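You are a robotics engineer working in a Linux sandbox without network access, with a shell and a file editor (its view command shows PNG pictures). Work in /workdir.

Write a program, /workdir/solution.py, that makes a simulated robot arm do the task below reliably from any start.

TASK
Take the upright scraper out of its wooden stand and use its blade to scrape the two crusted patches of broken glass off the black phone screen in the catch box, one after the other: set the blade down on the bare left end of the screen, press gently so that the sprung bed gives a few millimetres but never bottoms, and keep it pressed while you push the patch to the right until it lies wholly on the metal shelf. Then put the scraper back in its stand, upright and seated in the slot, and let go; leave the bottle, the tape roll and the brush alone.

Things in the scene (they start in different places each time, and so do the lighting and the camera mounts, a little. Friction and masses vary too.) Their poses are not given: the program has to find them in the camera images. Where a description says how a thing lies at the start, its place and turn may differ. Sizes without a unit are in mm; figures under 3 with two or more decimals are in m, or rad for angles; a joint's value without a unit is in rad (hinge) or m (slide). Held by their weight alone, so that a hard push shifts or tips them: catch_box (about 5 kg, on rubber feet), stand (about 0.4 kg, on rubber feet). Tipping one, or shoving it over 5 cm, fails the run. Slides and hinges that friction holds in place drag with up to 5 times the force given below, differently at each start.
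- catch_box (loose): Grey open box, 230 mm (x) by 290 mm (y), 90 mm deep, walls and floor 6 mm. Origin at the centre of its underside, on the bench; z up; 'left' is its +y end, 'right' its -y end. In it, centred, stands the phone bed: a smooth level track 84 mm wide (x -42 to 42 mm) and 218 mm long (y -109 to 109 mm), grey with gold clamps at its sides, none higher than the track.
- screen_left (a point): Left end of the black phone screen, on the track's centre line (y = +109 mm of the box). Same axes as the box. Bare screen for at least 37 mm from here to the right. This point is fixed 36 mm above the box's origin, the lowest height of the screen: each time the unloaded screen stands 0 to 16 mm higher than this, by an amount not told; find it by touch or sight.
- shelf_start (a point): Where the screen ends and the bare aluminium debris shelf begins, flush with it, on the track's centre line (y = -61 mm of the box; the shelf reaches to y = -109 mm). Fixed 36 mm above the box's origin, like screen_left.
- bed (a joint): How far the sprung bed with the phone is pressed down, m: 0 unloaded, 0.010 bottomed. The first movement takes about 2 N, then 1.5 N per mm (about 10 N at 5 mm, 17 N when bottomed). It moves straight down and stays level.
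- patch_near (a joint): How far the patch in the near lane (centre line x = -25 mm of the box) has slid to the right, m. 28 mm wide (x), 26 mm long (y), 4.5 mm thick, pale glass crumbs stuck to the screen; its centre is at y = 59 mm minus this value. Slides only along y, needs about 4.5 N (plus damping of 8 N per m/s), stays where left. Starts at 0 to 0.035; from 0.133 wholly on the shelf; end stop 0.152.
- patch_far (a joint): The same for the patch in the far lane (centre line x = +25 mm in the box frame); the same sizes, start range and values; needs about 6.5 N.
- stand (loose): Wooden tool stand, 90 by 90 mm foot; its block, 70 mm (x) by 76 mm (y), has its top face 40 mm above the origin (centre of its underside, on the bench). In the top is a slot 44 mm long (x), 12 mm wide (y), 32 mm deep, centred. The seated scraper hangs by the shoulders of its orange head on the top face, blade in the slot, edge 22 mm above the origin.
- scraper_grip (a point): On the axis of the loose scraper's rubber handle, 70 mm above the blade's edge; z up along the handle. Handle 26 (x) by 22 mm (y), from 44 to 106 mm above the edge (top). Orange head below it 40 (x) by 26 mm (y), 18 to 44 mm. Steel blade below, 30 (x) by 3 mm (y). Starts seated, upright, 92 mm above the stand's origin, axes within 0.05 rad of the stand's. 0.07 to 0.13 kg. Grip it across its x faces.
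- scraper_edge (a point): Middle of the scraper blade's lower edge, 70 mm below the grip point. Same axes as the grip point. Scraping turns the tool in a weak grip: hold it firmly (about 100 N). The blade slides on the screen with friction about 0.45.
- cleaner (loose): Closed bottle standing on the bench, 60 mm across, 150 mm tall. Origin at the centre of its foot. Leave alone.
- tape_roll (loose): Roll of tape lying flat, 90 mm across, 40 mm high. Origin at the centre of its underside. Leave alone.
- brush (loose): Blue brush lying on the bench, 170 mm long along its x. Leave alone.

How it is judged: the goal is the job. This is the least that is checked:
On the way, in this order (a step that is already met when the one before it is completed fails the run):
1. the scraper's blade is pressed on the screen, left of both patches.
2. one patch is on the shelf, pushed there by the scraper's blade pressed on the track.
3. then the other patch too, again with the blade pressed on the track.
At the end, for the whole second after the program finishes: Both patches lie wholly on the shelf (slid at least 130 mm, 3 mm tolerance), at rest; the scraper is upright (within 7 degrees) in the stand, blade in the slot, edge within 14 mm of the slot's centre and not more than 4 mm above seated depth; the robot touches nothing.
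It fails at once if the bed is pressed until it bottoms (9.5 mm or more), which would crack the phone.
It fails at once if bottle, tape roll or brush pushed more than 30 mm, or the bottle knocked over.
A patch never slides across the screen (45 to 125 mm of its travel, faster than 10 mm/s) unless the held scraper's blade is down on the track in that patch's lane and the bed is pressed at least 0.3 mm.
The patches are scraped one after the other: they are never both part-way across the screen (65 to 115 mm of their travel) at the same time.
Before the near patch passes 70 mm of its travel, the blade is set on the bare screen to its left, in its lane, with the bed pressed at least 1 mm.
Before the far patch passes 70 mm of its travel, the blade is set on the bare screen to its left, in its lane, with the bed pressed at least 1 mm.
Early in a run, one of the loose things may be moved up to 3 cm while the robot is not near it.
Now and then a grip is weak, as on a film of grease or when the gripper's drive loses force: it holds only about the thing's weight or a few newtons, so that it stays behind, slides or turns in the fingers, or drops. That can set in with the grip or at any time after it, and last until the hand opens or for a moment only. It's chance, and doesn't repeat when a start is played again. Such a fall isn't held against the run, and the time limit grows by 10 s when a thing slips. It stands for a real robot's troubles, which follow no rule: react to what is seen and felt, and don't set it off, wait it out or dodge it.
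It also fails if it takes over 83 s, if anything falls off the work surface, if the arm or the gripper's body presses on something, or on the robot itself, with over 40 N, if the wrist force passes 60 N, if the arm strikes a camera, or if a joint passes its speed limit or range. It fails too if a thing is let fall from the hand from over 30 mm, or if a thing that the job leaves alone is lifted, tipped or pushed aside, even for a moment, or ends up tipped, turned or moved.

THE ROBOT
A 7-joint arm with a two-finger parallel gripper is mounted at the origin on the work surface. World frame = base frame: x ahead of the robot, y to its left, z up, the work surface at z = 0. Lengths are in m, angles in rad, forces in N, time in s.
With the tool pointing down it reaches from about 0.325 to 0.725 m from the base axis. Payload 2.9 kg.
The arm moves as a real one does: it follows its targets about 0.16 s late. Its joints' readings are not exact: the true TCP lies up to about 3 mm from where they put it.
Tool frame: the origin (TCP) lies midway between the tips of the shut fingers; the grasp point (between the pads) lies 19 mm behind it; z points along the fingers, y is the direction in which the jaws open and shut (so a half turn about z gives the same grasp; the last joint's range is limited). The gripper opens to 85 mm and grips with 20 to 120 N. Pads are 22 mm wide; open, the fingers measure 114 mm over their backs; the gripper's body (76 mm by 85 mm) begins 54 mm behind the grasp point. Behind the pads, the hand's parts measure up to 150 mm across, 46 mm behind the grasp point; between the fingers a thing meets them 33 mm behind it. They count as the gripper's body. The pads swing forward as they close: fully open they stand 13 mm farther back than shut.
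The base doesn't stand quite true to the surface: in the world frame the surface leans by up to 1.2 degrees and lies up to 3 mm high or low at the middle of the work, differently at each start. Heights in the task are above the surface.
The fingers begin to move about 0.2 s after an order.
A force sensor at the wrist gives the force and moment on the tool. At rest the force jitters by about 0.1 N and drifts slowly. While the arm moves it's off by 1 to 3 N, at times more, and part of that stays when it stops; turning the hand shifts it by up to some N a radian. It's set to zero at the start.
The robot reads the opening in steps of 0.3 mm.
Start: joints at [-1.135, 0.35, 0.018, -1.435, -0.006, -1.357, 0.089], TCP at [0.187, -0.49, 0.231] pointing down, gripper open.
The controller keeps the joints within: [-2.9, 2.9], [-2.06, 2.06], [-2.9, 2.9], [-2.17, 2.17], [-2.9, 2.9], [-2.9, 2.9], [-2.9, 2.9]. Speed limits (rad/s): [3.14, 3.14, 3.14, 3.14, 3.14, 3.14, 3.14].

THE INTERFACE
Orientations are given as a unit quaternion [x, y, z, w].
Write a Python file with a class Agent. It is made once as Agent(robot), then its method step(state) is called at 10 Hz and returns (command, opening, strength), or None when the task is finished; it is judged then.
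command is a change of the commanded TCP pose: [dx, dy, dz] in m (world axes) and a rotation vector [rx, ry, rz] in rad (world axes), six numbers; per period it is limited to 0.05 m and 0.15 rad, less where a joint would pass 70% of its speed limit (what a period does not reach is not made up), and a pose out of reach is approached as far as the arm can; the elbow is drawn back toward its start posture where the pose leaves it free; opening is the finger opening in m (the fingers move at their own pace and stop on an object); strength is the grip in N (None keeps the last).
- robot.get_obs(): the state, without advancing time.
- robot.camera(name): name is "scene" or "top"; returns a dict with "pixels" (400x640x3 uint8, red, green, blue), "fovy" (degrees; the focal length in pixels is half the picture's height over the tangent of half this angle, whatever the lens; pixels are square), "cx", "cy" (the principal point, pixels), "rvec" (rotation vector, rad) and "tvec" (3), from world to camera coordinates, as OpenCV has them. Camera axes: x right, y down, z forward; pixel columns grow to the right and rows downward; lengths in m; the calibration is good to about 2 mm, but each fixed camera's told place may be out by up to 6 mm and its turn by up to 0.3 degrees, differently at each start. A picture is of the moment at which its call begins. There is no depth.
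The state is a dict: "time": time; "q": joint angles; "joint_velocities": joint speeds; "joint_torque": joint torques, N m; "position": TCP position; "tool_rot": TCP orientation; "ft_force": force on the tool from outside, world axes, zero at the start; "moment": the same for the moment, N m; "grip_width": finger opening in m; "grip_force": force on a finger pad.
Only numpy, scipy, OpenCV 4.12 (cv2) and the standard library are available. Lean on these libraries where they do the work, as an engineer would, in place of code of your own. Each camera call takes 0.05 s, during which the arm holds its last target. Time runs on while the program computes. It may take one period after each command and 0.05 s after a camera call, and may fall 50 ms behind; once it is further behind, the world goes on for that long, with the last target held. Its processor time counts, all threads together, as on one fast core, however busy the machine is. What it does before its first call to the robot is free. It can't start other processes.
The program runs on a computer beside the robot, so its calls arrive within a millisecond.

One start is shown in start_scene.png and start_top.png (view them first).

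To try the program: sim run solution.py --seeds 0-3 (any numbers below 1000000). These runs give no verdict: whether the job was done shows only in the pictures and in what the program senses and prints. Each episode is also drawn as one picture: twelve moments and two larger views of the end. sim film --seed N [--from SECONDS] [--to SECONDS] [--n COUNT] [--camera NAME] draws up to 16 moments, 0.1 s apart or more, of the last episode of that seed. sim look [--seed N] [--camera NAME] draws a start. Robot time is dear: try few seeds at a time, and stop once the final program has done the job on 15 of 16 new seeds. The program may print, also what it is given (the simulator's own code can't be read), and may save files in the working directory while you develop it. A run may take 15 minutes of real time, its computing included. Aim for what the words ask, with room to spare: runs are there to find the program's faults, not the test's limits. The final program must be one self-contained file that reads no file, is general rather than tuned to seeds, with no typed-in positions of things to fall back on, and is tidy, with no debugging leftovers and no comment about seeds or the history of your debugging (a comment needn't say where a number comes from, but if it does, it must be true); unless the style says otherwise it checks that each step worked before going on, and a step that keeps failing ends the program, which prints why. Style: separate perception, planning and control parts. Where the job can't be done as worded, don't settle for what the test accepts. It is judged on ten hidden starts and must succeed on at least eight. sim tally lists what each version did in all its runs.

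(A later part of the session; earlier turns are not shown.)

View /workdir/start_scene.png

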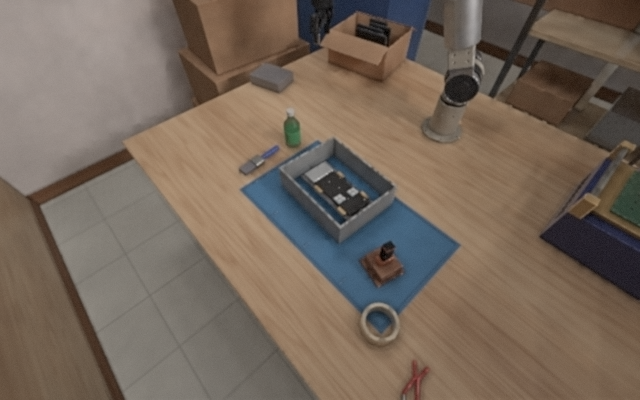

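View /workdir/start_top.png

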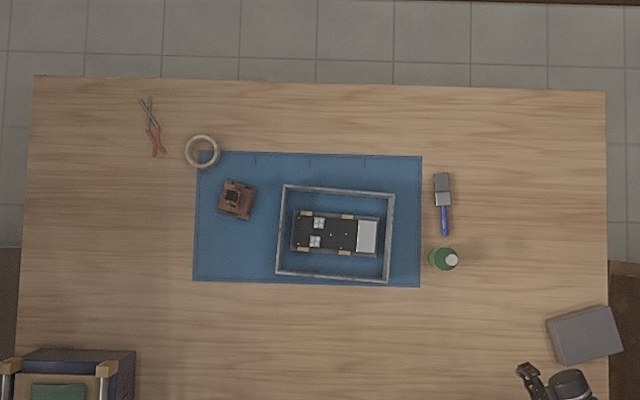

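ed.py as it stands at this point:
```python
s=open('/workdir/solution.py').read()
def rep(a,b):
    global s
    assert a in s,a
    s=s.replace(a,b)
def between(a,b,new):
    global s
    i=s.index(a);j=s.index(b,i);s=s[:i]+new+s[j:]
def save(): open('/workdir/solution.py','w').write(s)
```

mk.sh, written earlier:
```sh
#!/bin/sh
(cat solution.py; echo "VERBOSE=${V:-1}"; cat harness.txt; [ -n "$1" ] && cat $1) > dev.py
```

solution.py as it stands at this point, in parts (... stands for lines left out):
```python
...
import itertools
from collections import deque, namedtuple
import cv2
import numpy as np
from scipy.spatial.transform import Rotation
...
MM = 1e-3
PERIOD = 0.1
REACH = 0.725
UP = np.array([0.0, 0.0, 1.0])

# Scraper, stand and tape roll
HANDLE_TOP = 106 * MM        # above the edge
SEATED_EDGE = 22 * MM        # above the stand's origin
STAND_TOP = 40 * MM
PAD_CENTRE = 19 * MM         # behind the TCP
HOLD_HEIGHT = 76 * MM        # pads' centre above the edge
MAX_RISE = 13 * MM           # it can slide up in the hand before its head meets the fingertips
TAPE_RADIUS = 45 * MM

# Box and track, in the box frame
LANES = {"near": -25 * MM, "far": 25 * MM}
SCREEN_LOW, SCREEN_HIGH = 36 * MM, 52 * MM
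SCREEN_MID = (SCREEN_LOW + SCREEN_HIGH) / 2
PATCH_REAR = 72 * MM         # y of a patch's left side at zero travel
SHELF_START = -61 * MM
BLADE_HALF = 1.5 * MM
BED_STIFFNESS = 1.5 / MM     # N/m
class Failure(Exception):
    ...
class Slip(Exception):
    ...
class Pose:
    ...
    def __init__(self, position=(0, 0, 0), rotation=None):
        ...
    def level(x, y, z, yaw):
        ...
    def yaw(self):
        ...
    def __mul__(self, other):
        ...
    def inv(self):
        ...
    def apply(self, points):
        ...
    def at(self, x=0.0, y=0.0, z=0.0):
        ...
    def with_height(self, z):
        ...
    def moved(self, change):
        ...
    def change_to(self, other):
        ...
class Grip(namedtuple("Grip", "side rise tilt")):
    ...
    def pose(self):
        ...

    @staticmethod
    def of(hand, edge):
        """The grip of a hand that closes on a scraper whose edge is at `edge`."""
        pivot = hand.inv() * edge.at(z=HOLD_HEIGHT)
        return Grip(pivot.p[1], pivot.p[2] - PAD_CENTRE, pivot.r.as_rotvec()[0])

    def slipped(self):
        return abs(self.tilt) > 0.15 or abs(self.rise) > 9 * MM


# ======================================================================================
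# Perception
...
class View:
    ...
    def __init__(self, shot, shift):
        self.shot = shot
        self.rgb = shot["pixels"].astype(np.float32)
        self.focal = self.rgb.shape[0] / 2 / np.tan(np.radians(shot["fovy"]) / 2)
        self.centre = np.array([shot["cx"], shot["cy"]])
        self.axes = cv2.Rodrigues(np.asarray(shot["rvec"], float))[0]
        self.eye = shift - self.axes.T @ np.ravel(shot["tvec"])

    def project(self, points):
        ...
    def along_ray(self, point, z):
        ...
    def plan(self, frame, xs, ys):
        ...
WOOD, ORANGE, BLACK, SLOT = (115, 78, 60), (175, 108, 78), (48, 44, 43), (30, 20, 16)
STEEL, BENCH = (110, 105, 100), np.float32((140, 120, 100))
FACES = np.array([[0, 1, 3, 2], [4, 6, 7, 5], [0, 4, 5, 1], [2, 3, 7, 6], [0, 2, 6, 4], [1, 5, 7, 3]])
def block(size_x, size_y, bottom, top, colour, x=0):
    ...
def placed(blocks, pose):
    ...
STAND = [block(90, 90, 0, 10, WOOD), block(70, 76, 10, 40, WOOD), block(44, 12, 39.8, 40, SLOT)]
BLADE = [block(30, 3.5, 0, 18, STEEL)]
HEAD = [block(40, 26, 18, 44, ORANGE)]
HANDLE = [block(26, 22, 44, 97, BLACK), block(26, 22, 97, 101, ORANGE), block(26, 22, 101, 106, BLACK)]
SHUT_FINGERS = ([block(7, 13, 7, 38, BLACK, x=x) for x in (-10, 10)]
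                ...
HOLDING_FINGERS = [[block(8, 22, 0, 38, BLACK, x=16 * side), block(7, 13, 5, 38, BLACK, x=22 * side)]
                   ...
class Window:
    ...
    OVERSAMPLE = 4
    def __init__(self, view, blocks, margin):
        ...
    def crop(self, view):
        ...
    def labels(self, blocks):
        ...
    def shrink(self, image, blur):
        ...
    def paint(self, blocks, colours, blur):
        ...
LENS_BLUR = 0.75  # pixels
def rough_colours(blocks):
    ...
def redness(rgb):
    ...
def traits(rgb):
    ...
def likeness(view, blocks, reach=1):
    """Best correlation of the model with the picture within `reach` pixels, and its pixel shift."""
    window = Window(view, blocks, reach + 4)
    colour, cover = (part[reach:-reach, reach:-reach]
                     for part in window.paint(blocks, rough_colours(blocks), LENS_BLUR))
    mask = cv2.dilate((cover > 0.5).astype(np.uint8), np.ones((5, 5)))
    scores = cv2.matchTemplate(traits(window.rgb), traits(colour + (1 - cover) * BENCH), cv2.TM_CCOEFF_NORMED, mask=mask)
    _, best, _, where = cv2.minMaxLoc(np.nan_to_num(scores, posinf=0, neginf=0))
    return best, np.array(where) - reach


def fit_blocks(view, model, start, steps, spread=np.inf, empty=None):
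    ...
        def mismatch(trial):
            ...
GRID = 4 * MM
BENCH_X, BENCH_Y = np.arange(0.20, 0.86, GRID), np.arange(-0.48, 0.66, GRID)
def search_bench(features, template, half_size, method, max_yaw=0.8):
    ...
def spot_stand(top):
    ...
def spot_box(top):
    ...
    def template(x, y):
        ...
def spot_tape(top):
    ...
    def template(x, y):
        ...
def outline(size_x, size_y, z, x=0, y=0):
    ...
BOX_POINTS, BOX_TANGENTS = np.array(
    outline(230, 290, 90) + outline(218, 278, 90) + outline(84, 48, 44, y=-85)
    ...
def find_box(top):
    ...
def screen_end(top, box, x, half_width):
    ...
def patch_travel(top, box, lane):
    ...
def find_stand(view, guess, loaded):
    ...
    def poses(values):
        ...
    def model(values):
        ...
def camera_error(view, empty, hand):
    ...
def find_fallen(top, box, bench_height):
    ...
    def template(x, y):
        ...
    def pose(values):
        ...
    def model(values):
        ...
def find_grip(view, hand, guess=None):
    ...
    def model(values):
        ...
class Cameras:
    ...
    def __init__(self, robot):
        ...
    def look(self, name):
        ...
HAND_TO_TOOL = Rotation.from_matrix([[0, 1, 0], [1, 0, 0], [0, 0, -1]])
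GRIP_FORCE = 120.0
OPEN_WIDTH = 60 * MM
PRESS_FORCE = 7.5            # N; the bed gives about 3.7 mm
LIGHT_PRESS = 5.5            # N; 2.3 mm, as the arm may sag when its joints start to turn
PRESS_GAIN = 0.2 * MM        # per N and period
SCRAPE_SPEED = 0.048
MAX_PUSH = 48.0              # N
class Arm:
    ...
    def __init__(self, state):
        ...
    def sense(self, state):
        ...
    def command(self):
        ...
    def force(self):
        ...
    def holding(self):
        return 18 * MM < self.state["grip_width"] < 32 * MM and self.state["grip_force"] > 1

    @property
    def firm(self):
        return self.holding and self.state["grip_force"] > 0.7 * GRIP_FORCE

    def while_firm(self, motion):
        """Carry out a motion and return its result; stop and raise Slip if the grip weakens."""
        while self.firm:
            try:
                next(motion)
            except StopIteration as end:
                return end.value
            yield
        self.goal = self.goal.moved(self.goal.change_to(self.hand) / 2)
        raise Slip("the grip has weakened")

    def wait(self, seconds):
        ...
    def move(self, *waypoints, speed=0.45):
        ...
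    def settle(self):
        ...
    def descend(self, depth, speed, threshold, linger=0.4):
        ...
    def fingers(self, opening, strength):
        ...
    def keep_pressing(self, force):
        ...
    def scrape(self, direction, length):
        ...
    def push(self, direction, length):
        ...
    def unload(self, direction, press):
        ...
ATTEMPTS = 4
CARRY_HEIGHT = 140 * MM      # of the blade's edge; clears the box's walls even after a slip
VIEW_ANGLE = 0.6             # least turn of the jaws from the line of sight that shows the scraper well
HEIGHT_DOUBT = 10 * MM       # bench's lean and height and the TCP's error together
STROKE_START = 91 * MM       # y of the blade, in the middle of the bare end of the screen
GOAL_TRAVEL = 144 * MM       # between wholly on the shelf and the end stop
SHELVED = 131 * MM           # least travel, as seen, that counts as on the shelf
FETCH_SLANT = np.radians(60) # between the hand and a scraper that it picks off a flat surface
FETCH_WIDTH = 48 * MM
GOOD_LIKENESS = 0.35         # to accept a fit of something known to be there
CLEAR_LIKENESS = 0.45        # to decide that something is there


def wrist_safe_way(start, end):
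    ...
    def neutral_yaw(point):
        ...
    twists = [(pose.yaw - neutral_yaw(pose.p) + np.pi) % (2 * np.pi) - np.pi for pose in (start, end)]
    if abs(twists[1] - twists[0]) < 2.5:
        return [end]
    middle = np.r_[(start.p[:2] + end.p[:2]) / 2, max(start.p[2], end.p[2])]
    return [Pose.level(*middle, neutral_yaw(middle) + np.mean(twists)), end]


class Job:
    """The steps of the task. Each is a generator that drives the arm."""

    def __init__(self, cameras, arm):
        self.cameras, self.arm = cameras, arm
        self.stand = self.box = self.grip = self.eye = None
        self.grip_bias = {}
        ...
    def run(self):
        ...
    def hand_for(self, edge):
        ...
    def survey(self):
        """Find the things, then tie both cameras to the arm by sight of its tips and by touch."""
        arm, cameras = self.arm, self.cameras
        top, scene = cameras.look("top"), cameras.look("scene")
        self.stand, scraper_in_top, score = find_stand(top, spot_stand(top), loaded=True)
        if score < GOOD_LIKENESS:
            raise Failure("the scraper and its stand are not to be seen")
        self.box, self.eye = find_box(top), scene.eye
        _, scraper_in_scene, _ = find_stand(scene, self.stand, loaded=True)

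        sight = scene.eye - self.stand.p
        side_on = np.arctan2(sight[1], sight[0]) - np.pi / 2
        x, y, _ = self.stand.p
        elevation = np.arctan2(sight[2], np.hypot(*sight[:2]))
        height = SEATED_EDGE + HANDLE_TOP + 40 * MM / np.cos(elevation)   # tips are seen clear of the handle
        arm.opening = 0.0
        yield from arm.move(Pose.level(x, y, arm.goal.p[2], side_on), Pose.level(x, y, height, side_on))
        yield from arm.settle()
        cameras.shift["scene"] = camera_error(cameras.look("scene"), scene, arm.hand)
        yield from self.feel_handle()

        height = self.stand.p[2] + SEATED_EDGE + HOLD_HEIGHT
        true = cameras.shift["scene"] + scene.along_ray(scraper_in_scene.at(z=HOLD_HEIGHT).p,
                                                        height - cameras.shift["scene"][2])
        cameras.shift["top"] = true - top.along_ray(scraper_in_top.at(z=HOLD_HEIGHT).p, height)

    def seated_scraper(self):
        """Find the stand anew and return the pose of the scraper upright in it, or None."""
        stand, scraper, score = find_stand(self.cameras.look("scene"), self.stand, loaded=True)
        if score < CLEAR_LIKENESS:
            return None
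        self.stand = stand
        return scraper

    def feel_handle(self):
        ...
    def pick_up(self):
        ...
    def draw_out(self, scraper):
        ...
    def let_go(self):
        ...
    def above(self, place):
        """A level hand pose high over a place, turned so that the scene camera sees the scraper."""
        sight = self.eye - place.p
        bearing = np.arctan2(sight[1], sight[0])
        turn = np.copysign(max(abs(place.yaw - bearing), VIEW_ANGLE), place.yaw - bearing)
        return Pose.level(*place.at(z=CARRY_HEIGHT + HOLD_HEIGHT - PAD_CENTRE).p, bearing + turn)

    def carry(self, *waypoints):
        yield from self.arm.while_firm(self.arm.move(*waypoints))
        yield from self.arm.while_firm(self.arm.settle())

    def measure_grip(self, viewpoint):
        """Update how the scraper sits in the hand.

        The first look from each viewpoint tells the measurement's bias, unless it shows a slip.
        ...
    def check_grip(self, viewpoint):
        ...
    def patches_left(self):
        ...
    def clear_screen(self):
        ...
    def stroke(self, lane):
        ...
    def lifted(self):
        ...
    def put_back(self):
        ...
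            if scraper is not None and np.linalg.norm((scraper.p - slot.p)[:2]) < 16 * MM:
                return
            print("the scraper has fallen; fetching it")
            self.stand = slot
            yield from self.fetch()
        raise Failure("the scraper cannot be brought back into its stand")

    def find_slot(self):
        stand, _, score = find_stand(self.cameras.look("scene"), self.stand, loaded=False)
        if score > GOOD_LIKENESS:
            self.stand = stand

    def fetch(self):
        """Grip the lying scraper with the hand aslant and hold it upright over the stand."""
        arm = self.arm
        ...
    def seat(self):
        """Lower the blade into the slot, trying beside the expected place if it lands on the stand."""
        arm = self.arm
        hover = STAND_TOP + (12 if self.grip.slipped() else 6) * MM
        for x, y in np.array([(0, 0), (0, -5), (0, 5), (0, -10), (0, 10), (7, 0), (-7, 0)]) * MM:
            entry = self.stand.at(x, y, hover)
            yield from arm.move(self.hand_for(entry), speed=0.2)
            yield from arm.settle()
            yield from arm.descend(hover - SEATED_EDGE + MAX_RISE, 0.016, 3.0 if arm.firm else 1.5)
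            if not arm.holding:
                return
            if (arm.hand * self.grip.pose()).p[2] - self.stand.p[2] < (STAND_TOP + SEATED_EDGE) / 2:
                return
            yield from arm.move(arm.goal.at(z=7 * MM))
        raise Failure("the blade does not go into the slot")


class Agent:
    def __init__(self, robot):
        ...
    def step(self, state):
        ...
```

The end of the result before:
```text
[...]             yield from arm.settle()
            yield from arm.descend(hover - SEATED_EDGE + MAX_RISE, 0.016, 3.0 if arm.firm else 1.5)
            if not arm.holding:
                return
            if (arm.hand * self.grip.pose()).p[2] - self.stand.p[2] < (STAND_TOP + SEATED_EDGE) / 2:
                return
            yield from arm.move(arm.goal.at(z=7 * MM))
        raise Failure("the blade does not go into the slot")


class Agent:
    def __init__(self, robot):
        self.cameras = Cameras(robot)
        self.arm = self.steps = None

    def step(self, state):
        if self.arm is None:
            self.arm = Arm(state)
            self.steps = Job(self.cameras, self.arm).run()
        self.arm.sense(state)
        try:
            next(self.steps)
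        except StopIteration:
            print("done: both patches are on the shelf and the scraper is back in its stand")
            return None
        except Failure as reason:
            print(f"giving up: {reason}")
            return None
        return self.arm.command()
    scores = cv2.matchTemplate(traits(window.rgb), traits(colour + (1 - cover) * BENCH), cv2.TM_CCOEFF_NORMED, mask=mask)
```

```bash
cd /workdir; python3 - <<'E'
from ed import *
rep("        self.shot = shot\n","")
rep("""    scores = cv2.matchTemplate(traits(window.rgb), traits(colour + (1 - cover) * BENCH), cv2.TM_CCOEFF_NORMED, mask=mask)
""","""    pattern = traits(colour + (1 - cover) * BENCH)
    scores = cv2.matchTemplate(traits(window.rgb), pattern, cv2.TM_CCOEFF_NORMED, mask=mask)
""")
rep("""    def slipped(self):""",'''    def pushed_home(self):
        """The grip after the scraper has slid along itself until its head meets the fingertips."""
        slide = MAX_RISE - self.rise
        return Grip(self.side - slide * np.sin(self.tilt), self.rise + slide * np.cos(self.tilt), self.tilt)

    def slipped(self):''')
rep("""    def while_firm(""",'''    @property
    def slack(self):
        """The grip is so weak that a light push slides the scraper through it."""
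        return self.state["grip_force"] < GRIP_FORCE / 3

    def while_firm(''')
rep("""            yield from arm.descend(hover - SEATED_EDGE + MAX_RISE, 0.016, 3.0 if arm.firm else 1.5)
            if not arm.holding:
                return
""","""            depth = hover - SEATED_EDGE + MAX_RISE - min(self.grip.rise, 0) + 3 * MM
            yield from arm.descend(depth, 0.016, 7.0 if arm.slack else 3.0)
            if not arm.holding:
                return
            if arm.slack:
                self.grip = self.grip.pushed_home()
""")
rep("yield from arm.move(arm.goal.at(z=7 * MM))","yield from arm.move(arm.goal.with_height(arm.goal.p[2] + 8 * MM))")
between("        height = self.stand.p[2] + SEATED_EDGE + HOLD","    def seated_scraper",'''        # The corrected scene view and the felt height place the handle in the first pictures.
        height, shift = self.stand.p[2] + SEATED_EDGE + HOLD_HEIGHT, cameras.shift["scene"]
        handle = shift + scene.along_ray(scraper_in_scene.at(z=HOLD_HEIGHT).p, height - shift[2])
        cameras.shift["top"] = handle - top.along_ray(scraper_in_top.at(z=HOLD_HEIGHT).p, height)

''')
rep("self.eye","self.eye")
s_=None
import ed
i=ed.s.index("class Job:");ed.s=ed.s[:i]+ed.s[i:].replace("self.eye","self.scene_eye")
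rep("FETCH_SLANT = np.radians(60) # between","FETCH_SLANT = np.pi / 3      # between")
rep("MAX_RISE = 13 * MM           # it can slide up in the hand before its head meets the fingertips","MAX_RISE = 13 * MM           # slide up in the hand at which the head meets the fingertips")
rep("    def find_slot(self):\n",'    def find_slot(self):\n        """Update the pose of the empty stand."""\n')
rep("    def carry(self, *waypoints):\n",'    def carry(self, *waypoints):\n        """Move with the scraper and come to rest, minding the grip."""\n')
save()
E
cat >> harness.txt <<'E'
_vi=View.__init__
def _vinit(s,shot,shift): _vi(s,shot,shift);s.shot=shot
View.__init__=_vinit
E
cat > inj.txt <<'E'
_I=dict(on=None,done=False,n=0)
_PLAN={'158_920':('scrape',22,.0258),'171_632':('fingers',28,.0259)}
def inject(s,st,r):
    tag,n,w=_PLAN[s.name]
    if _I['on'] is None:
        _I['n']+= st['grip_force']>100 if tag=='fingers' else _TAG[0]==tag
        if _I['n']>=n: _I['on']=st['time'];_say('scrape: INJECT')
    if _I['on'] is not None and not _I['done']:
        if s.arm.opening>0: _I['done']=True
        else: return r[0],w,20
    return r
E
./mk.sh inj.txt; sim run dev.py --seeds 24,19 | grep -v "patch_travel\|find_box"; sed -n 345,690p solution.py
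```

```text
seed 24: ran (40.23 s, 1.23 s of it while the program computed)
  peaks (forces smoothed over 0.04 s; joint_speed as a share of its limit): {'wrist_N': 13.99, 'joint_speed': 0.41}
  printed:
    the grip has weakened; seating the scraper to grip it anew
    giving up: the blade does not go into the slot
    name 158_920 shifts {'scene': array([ 1.8, -1.5, -1.3]), 'top': array([ 8. , -4.8,  0. ])}
      0.0 find_stand [533.1 284.3   0. ] yaw -23.2 [535.1 279.7  22. ] yaw -23.2 0.5857
      0.0 find_stand [537.7 276.5   0. ] yaw -23.6 [538.  275.2  22. ] yaw -23.6 0.7010
      4.4 camera_error [ 1.8 -1.5 -1.3]
      4.4 find_stand [540.5 275.    0. ] yaw -23.4 [540.9 273.7  22. ] yaw -23.4 0.6907
      7.3 descend -> True hand [541.4 274.2 131.3] F [-0.3  0.1  5.2]
      8.0 find_stand [542.3 275.3   3.3] yaw -23.4 [542.4 274.   25.3] yaw -23.4 0.6884
     10.5 descend -> False hand [542.5 274.2  82.6] F [-0.5 -0.1  0.1]
     13.1 find_grip Grip(-0.1,1.3,1.7deg) 0.5785
     15.0 find_grip Grip(-0.0,0.8,1.2deg) 0.6094
     18.3 descend -> True hand [474.   42.2 106.9] F [-0.2  0.6  2.7]
     20.4 scrape: INJECT
     20.7 scrape: WEAK 12 z 103 tag scrape
     24.1 find_grip Grip(-0.3,-1.3,19.7deg) 0.6703
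     24.1 find_stand [542.4 275.7   3.3] yaw -23.5 [542.4 275.7  25.3] yaw -23.5 0.4859
     27.9 descend -> True hand [540.6 270.3  82.2] F [-1.2  0.1  7.8]
     30.4 descend -> True hand [538.9 265.1  82.1] F [-0.9  0.1 10.2]
     31.7 descend -> True hand [542.3 275.8 100. ] F [-0.1  0.1  8.1]
     33.1 descend -> True hand [536.6 261.6  99.6] F [-0.8  1.2 10.1]
     34.6 descend -> True hand [543.7 280.4 100. ] F [0.9 1.7 8.7]
     36.0 descend -> True hand [547.1 267.9  99.1] F [-0.9  1.3  7.2]
     38.5 descend -> True hand [534.7 271.7  82.2] F [-1.4  0.7  8.3]
seed 19: ran (35.2 s, 0.8 s of it while the program computed)
  peaks (forces smoothed over 0.04 s; joint_speed as a share of its limit): {'wrist_N': 14.69, 'joint_speed': 0.43}
  printed:
    the grip has weakened; seating the scraper to grip it anew
    giving up: the blade does not go into the slot
    name 171_632 shifts {'scene': array([ 4. , -1.4, -4. ]), 'top': array([-1.3, -1.4,  0. ])}
      0.0 find_stand [401.3 259.8   0. ] yaw 1.9 [399.1 257.2  22. ] yaw 1.9 0.5989
      0.0 find_stand [394.4 257.1   0. ] yaw 2.4 [390.6 256.8  22. ] yaw 2.4 0.7843
      4.3 camera_error [ 4.  -1.4 -4. ]
      4.3 find_stand [401.7 256.5   0. ] yaw 2.2 [398.7 256.1  22. ] yaw 2.2 0.7822
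      8.0 descend -> True hand [399.6 256.9 127.4] F [-0.5  0.   8.1]
      8.7 find_stand [401.1 256.6  -0.6] yaw 2.2 [397.6 255.9  21.4] yaw 2.2 0.7870
     11.2 descend -> False hand [397.9 256.2  78.5] F [-0.  -0.2  0.1]
     13.8 find_grip Grip(-0.2,-1.4,0.4deg) 0.6662
     14.7 scrape: INJECT
     15.0 scrape: WEAK 6 z 200 tag 
     16.7 find_grip Grip(-0.1,-0.2,0.4deg) 0.6671
     16.7 find_stand [400.4 256.7  -0.6] yaw 2.5 [400.4 256.7  21.4] yaw 2.5 0.6725
     20.1 descend -> True hand [400.7 256.7  77.6] F [-3.4 -1.3 13.5]
     22.2 descend -> True hand [401.  251.4  77.3] F [-0.7 -0.6 11.6]
     24.5 descend -> True hand [401.1 263.2  78.1] F [-3.4 -0.9 15.8]
     26.8 descend -> True hand [400.8 246.1  77.4] F [-2.3  0.3 14.6]
     28.9 descend -> True hand [400.3 266.9  78.3] F [-2.7  0.2 10.8]
     31.2 descend -> True hand [409.7 256.3  78. ] F [ 0.5 -0.7 12.6]
     33.5 descend -> True hand [393.2 255.7  77.4] F [-3.9 -0.6 14.4]
seed 19 drawn, picture: /workdir/pics/film_71_19.png
seed 24 drawn, picture: /workdir/pics/film_71_24.png
2 run
    for begin, end in zip(corners, np.roll(corners, -1, 0)):
        length = np.linalg.norm(end - begin)
        count = int(length / (8 * MM))
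        rows += [(begin + (end - begin) * (i + 0.5) / count, (end - begin) / length) for i in range(count)]
    return rows


BOX_POINTS, BOX_TANGENTS = np.array(
    outline(230, 290, 90) + outline(218, 278, 90) + outline(84, 48, 44, y=-85)
    + [row for x in (-48, 48) for y in (79, -30) for row in outline(12, 32, 44, x, y)]).transpose(1, 0, 2)


def find_box(top):
    """Pose of the box: its rim, shelf and clamps are laid on the edges in the top view."""
    image = cv2.GaussianBlur(np.log(top.rgb + 25), (0, 0), 0.6)
    gradients = [cv2.Sobel(image, -1, *order, scale=1 / 8) for order in ((1, 0), (0, 1))]
    best, span = spot_box(top), np.array([10 * MM, 10 * MM, 0.06])
    lattice = np.array(list(itertools.product(np.linspace(-1, 1, 5), repeat=3)))
    for _ in range(5):
        trials = best + lattice * span
        turns = Rotation.from_euler("z", trials[:, 2]).as_matrix().transpose(0, 2, 1)
        points = BOX_POINTS @ turns + (trials * [1, 1, 0])[:, None]
        pixels = top.project(points)
        tangents = top.project(points + BOX_TANGENTS @ turns * MM) - pixels
        tu, tv = np.split(tangents / np.linalg.norm(tangents, axis=-1, keepdims=True), 2, -1)
        gu, gv = (cv2.remap(g, pixels.astype(np.float32), None, cv2.INTER_CUBIC) for g in gradients)
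        across, along = (np.sqrt(np.linalg.norm(g, axis=-1) + 0.02) for g in (gu * tv - gv * tu, gu * tu + gv * tv))
        scores = (across - along).mean(1)
        best, span = trials[scores.argmax()], span / 2
    if scores.max() < 0.15:
        raise Failure("the catch box is not to be seen")
    return Pose.level(best[0], best[1], 0, best[2])


def screen_end(top, box, x, half_width):
    """The y at which a strip of the dark screen, followed from the left, meets something pale."""
    step, reach = MM / 4, 16
    ys = np.arange(PATCH_REAR + 14 * MM, SHELF_START - 16 * MM, -step)
    strip = top.plan(box.at(z=SCREEN_MID), x + np.linspace(-half_width, half_width, 15), ys).mean(2)
    profile = np.percentile(strip, 35, axis=0)   # single crumbs do not count
    before, after = profile[:-2 * reach], profile[2 * reach:]
    rising = np.flatnonzero(after + 15 > 1.5 * (before + 15))
    if not len(rising):
        raise Failure("neither patch nor shelf is to be seen on the track")
    edge = profile[rising[0]:rising[0] + 3 * reach]
    return ys[rising[0] + np.argmax(edge > (edge[0] + edge[2 * reach:].mean()) / 2)]


def patch_travel(top, box, lane):
    """How far a lane's patch has slid. Once wholly on the shelf, it reads as just on it."""
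    error = screen_end(top, box, 0, 9 * MM) - SHELF_START
    return PATCH_REAR - screen_end(top, box, lane, 10 * MM) + error


# ---- The stand, the scraper and the hand

def find_stand(view, guess, loaded):
    """Poses of the stand, within about 4 cm of `guess`, and of the scraper's edge if `loaded`."""
    def poses(values):
        stand = Pose.level(values[0], values[1], guess.p[2], values[2])
        return stand, stand.at(*values[3:5], z=SEATED_EDGE)

    def model(values):
        stand, scraper = poses(values)
        return placed(STAND, stand) + (placed(HEAD + HANDLE, scraper) if loaded else [])

    count = 5 if loaded else 3
    start = np.array([guess.p[0], guess.p[1], guess.yaw, 0, 0])[:count]
    _, shift = likeness(view, model(start), reach=16)
    middle = guess.apply(STAND_TOP * UP)
    pixels_per_metre = (view.project(middle + np.eye(3)[:2] * MM) - view.project(middle)).T / MM
    start[:2] += np.linalg.solve(pixels_per_metre, shift)
    values = fit_blocks(view, model, start, [MM, MM, 0.03, MM, MM][:count])
    stand, scraper = poses(values)
    return stand, scraper, likeness(view, placed(HEAD + HANDLE, scraper) if loaded else model(values))[0]


def camera_error(view, empty, hand):
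    """Shift of the camera, across its line of sight, that puts the shut fingertips at the TCP."""
    sight = hand.p - view.eye
    across = np.linalg.svd(sight[None])[2][1:]
    offset = fit_blocks(view, lambda v: placed(SHUT_FINGERS, Pose(hand.p + v @ across, hand.r)),
                        [0, 0], [MM, MM], spread=10 * MM, empty=empty)
    return -offset @ across


def find_fallen(top, box, bench_height):
    """Pose of the scraper lying on its broad side, on the bench or the bed, and the fit's quality."""
    def template(x, y):
        head, band = (abs(x) < 20) & (abs(y) < 13), (abs(x) < 14) & (abs(y - 68) < 3)
        handle = (abs(x) < 13) & (y > 13) & (y < 64)
        return np.dstack([head + 3 * band, head + 3 * band, 0.5 * handle - 2 * band])

    sweep_height = 40 * MM
    features = traits(top.plan(Pose(sweep_height * UP), BENCH_X, BENCH_Y)) * np.float32([1, 1, 0.5])
    features[np.hypot(BENCH_X[:, None], BENCH_Y) > REACH + 50 * MM] = 0
    x, y, yaw = search_bench(features, template, (20, 20), cv2.TM_CCOEFF, max_yaw=np.pi)
    head = np.array([x, y, sweep_height])
    on_bed = np.all(abs(box.inv().apply(head)[:2]) < np.array([115, 145]) * MM)
    head = top.along_ray(head, (SCREEN_MID if on_bed else bench_height) + 13 * MM)

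    def pose(values):
        lying = Rotation.from_euler("xz", [-np.pi / 2, values[2]])
        return Pose((values[0], values[1], head[2]), lying).at(z=-31 * MM)

    def model(values):
        return placed(BLADE + HANDLE + HEAD, pose(values))

    values = fit_blocks(top, model, [head[0], head[1], yaw], [MM, MM, 0.03])
    return pose(values), likeness(top, model(values))[0]


def find_grip(view, hand, guess=None):
    """How the scraper sits in the hand, and how well that agrees with the picture.

    With a `guess`, its tilt is trusted. Without, the scraper is taken to have turned about the pads.
    """
    facing = 1 if hand.inv().apply(view.eye)[0] > 0 else -1
    far_finger, near_finger = (placed(finger, hand) for finger in HOLDING_FINGERS[::facing])

    def model(values):
        scraper = hand * Grip(*values).pose()
        return placed(BLADE + HEAD, scraper) + far_finger[::-1] + placed(HANDLE, scraper) + near_finger

    spread = [5 * MM, 5 * MM, 0.01]
    if guess is None:
        trials = itertools.product([0], np.arange(-30, 13, 7) * MM, np.linspace(-1.05, 1.05, 15))
        guess = max(trials, key=lambda values: likeness(view, model(values))[0])
        spread = [0.25 * MM, 10 * MM, 0.3]
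    values = fit_blocks(view, model, guess, [MM, MM, 0.03], np.array(spread))
    return Grip(*values), likeness(view, model(values))[0]


class Cameras:
    """The two fixed cameras and the corrections found for their places."""

    def __init__(self, robot):
        self.robot = robot
        self.shift = {"scene": np.zeros(3), "top": np.zeros(3)}

    def look(self, name):
        return View(self.robot.camera(name), self.shift[name])


# ======================================================================================
# Control
# ======================================================================================

HAND_TO_TOOL = Rotation.from_matrix([[0, 1, 0], [1, 0, 0], [0, 0, -1]])
GRIP_FORCE = 120.0
OPEN_WIDTH = 60 * MM
PRESS_FORCE = 7.5            # N; the bed gives about 3.7 mm
LIGHT_PRESS = 5.5            # N; 2.3 mm, as the arm may sag when its joints start to turn
PRESS_GAIN = 0.2 * MM        # per N and period
SCRAPE_SPEED = 0.048
MAX_PUSH = 48.0              # N


class Arm:
    """Follows hand poses. The motion methods are generators that yield once per period."""

    def __init__(self, state):
        self.sense(state)
        self.goal = self.sent = self.hand
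        self.trim = np.zeros(6)   # the standing difference between commanded and measured pose
        self.lean = np.zeros(6)   # extra command that makes up for the arm's give under load
        self.opening, self.strength = state["grip_width"], 40.0
        self.force_zero = np.zeros(3)

    def sense(self, state):
        self.state = state
        self.hand = Pose(state["position"], Rotation.from_quat(state["tool_rot"]) * HAND_TO_TOOL)

    def command(self):
        target = self.goal.moved(self.trim + self.lean)
        change, self.sent = self.sent.change_to(target), target
        return change, self.opening, self.strength

    @property
    def force(self):
        return self.state["ft_force"] - self.force_zero

    @property
    def holding(self):
        return 18 * MM < self.state["grip_width"] < 32 * MM and self.state["grip_force"] > 1

    @property
    def firm(self):
        return self.holding and self.state["grip_force"] > 0.7 * GRIP_FORCE

    @property
    def slack(self):
        """The grip is so weak that a light push slides the scraper through it."""
        return self.state["grip_force"] < GRIP_FORCE / 3

    def while_firm(self, motion):
        """Carry out a motion and return its result; stop and raise Slip if the grip weakens."""
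        while self.firm:
            try:
                next(motion)
            except StopIteration as end:
                return end.value
            yield
        self.goal = self.goal.moved(self.goal.change_to(self.hand) / 2)
        raise Slip("the grip has weakened")

    def wait(self, seconds):
        for _ in range(round(seconds / PERIOD)):
            yield

    def move(self, *waypoints, speed=0.45):
        """Go smoothly through the waypoints, rounding the corners between them."""
        origin = self.goal
        legs, begin = [], 0.0
        for before, after in zip((origin,) + waypoints, waypoints):
            change = before.change_to(after)
            distance, angle = np.linalg.norm(change[:3]), np.linalg.norm(change[3:])
            if distance < 0.1 * MM and angle < 1e-3:
                continue
            duration = max(0.3, 1.5 * distance / speed, np.sqrt(6 * distance / 1.2), 1.5 * angle / 1.35)
            if legs:
                begin -= 0.25 * min(duration, legs[-1][1])
            legs.append((begin, duration, change))
            begin += duration
        for tick in range(1, int(np.ceil(begin / PERIOD)) + 1):
            self.goal = origin
            for start, duration, change in legs:
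                part = np.clip((tick * PERIOD - start) / duration, 0, 1)
                self.goal = self.goal.moved(change * part * part * (3 - 2 * part))
            yield

    def settle(self):
        """Come to rest in free space, trim the remaining pose error and zero the force."""
        yield from self.wait(0.3)
        forces = deque(maxlen=3)
        for tick in range(10):
            error = self.hand.change_to(self.goal)
            forces.append(self.state["ft_force"])
            if tick >= 2 and np.linalg.norm(error[:3]) < 1.2 * MM:
                break
            if tick >= 1:
                self.trim += 0.25 * error
            yield
        self.force_zero = np.mean(forces, axis=0)

    def descend(self, depth, speed, threshold, linger=0.4):
        """Go down by at most `depth`; stop and return True when something pushes back."""
        floor = self.goal.p[2] - depth
        for _ in range(int(np.ceil((depth / speed + linger) / PERIOD))):
            if self.force[2] > threshold:
                self.goal = self.goal.with_height(self.hand.p[2])
                return True
            self.goal = self.goal.with_height(max(self.goal.p[2] - speed * PERIOD, floor))
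            yield
        return False

    def fingers(self, opening, strength):
        """Order an opening and wait until the fingers have stopped."""
        self.opening, self.strength = opening, strength
        yield from self.wait(0.4)
        for _ in range(12):
            before = self.state["grip_width"]
            yield
            if abs(self.state["grip_width"] - before) < 0.5 * MM:
                break

    def keep_pressing(self, force):
        """One period of the vertical force control, which is quicker to give way than to press."""
        excess = self.force[2] - force
        rise = np.clip(PRESS_GAIN * (excess + max(excess - 2, 0)), -0.7 * MM, 2.5 * MM)
        self.goal = self.goal.with_height(self.goal.p[2] + rise)

    def scrape(self, direction, length):
        """Press the blade on and push it up to `length` along `direction`, then take the load off."""
        try:
            yield from self.while_firm(self.push(direction, length))
        except Slip:
            yield from self.unload(direction, press=False)
            raise
        yield from self.unload(direction, press=True)

    def push(self, direction, length):
        """The stroke: force control downward, position control with the arm's give made up sideways."""
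        for tick in range(15):
            if tick >= 5 and self.force[2] > LIGHT_PRESS - 1.5:
                break
            self.keep_pressing(LIGHT_PRESS)
            yield
        origin = self.goal.p
        goals = deque([self.goal] * 2, maxlen=2)   # the arm is about two periods behind
        levels, pushes = deque(maxlen=12), deque(maxlen=10)
        planned, light = 0.0, 0
        for tick in range(int(length / SCRAPE_SPEED / PERIOD) + 70):
            remaining = length - (self.hand.p - origin) @ direction
            pushes.append(-self.force @ direction)
            at_end_stop = remaining < 15 * MM and min(pushes) > 5 and pushes[-1] > np.median(pushes) + 5
            if remaining < 2.5 * MM or at_end_stop or pushes[-1] > MAX_PUSH:
                return
            levels.append(self.hand.p[2] + self.force[2] / BED_STIFFNESS)   # steady while the grip holds
            light = light + 1 if self.force[2] < 2.5 else 0
            if light >= 3 or max(levels) - levels[-1] > 3.5 * MM:
                raise Slip("the blade has lost its pressure")
            error = self.hand.change_to(goals[0]) * [1, 1, 0, 1, 1, 1]
            self.lean += 0.2 * error
            easing = np.clip((12 * MM - error[:3] @ direction) / (8 * MM), 0, 1) * min((tick + 1) / 6, 1)
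            step = min(SCRAPE_SPEED * PERIOD * easing, length - planned)
            planned += step
            self.goal = Pose(self.goal.p + step * direction, self.goal.r)
            self.keep_pressing(np.interp(tick, (4, 12), (LIGHT_PRESS, PRESS_FORCE)))
            goals.append(self.goal)
            yield

    def unload(self, direction, press):
        """Let the bent arm relax and draw the blade back from the patch."""
        target = self.hand.p - 4 * MM * direction
        ticks = 5 + int(np.linalg.norm(self.lean[:3]) / (6 * MM))
        back, relax = (target - self.goal.p) * [1, 1, 0] / ticks, self.lean / ticks
        for tick in range(ticks + 2):
            if tick < ticks:
                self.goal = Pose(self.goal.p + back, self.goal.r)
                self.lean = self.lean - relax
            if (press and self.firm) or self.force[2] > PRESS_FORCE:
                self.keep_pressing(PRESS_FORCE)
            yield


# ======================================================================================
# Planning
# ======================================================================================

ATTEMPTS = 4
CARRY_HEIGHT = 140 * MM      # of the blade's edge; clears the box's walls even after a slip
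VIEW_ANGLE = 0.6             # least turn of the jaws from the line of sight that shows the scraper well
HEIGHT_DOUBT = 10 * MM       # bench's lean and height and the TCP's error together
STROKE_START = 91 * MM       # y of the blade, in the middle of the bare end of the screen
GOAL_TRAVEL = 144 * MM       # between wholly on the shelf and the end stop
SHELVED = 131 * MM           # least travel, as seen, that counts as on the shelf
FETCH_SLANT = np.pi / 3      # between the hand and a scraper that it picks off a flat surface
FETCH_WIDTH = 48 * MM
GOOD_LIKENESS = 0.35         # to accept a fit of something known to be there
CLEAR_LIKENESS = 0.45        # to decide that something is there


def wrist_safe_way(start, end):
    """Waypoints to `end` that do not turn the last joint through the gap in its range."""
    def neutral_yaw(point):
```

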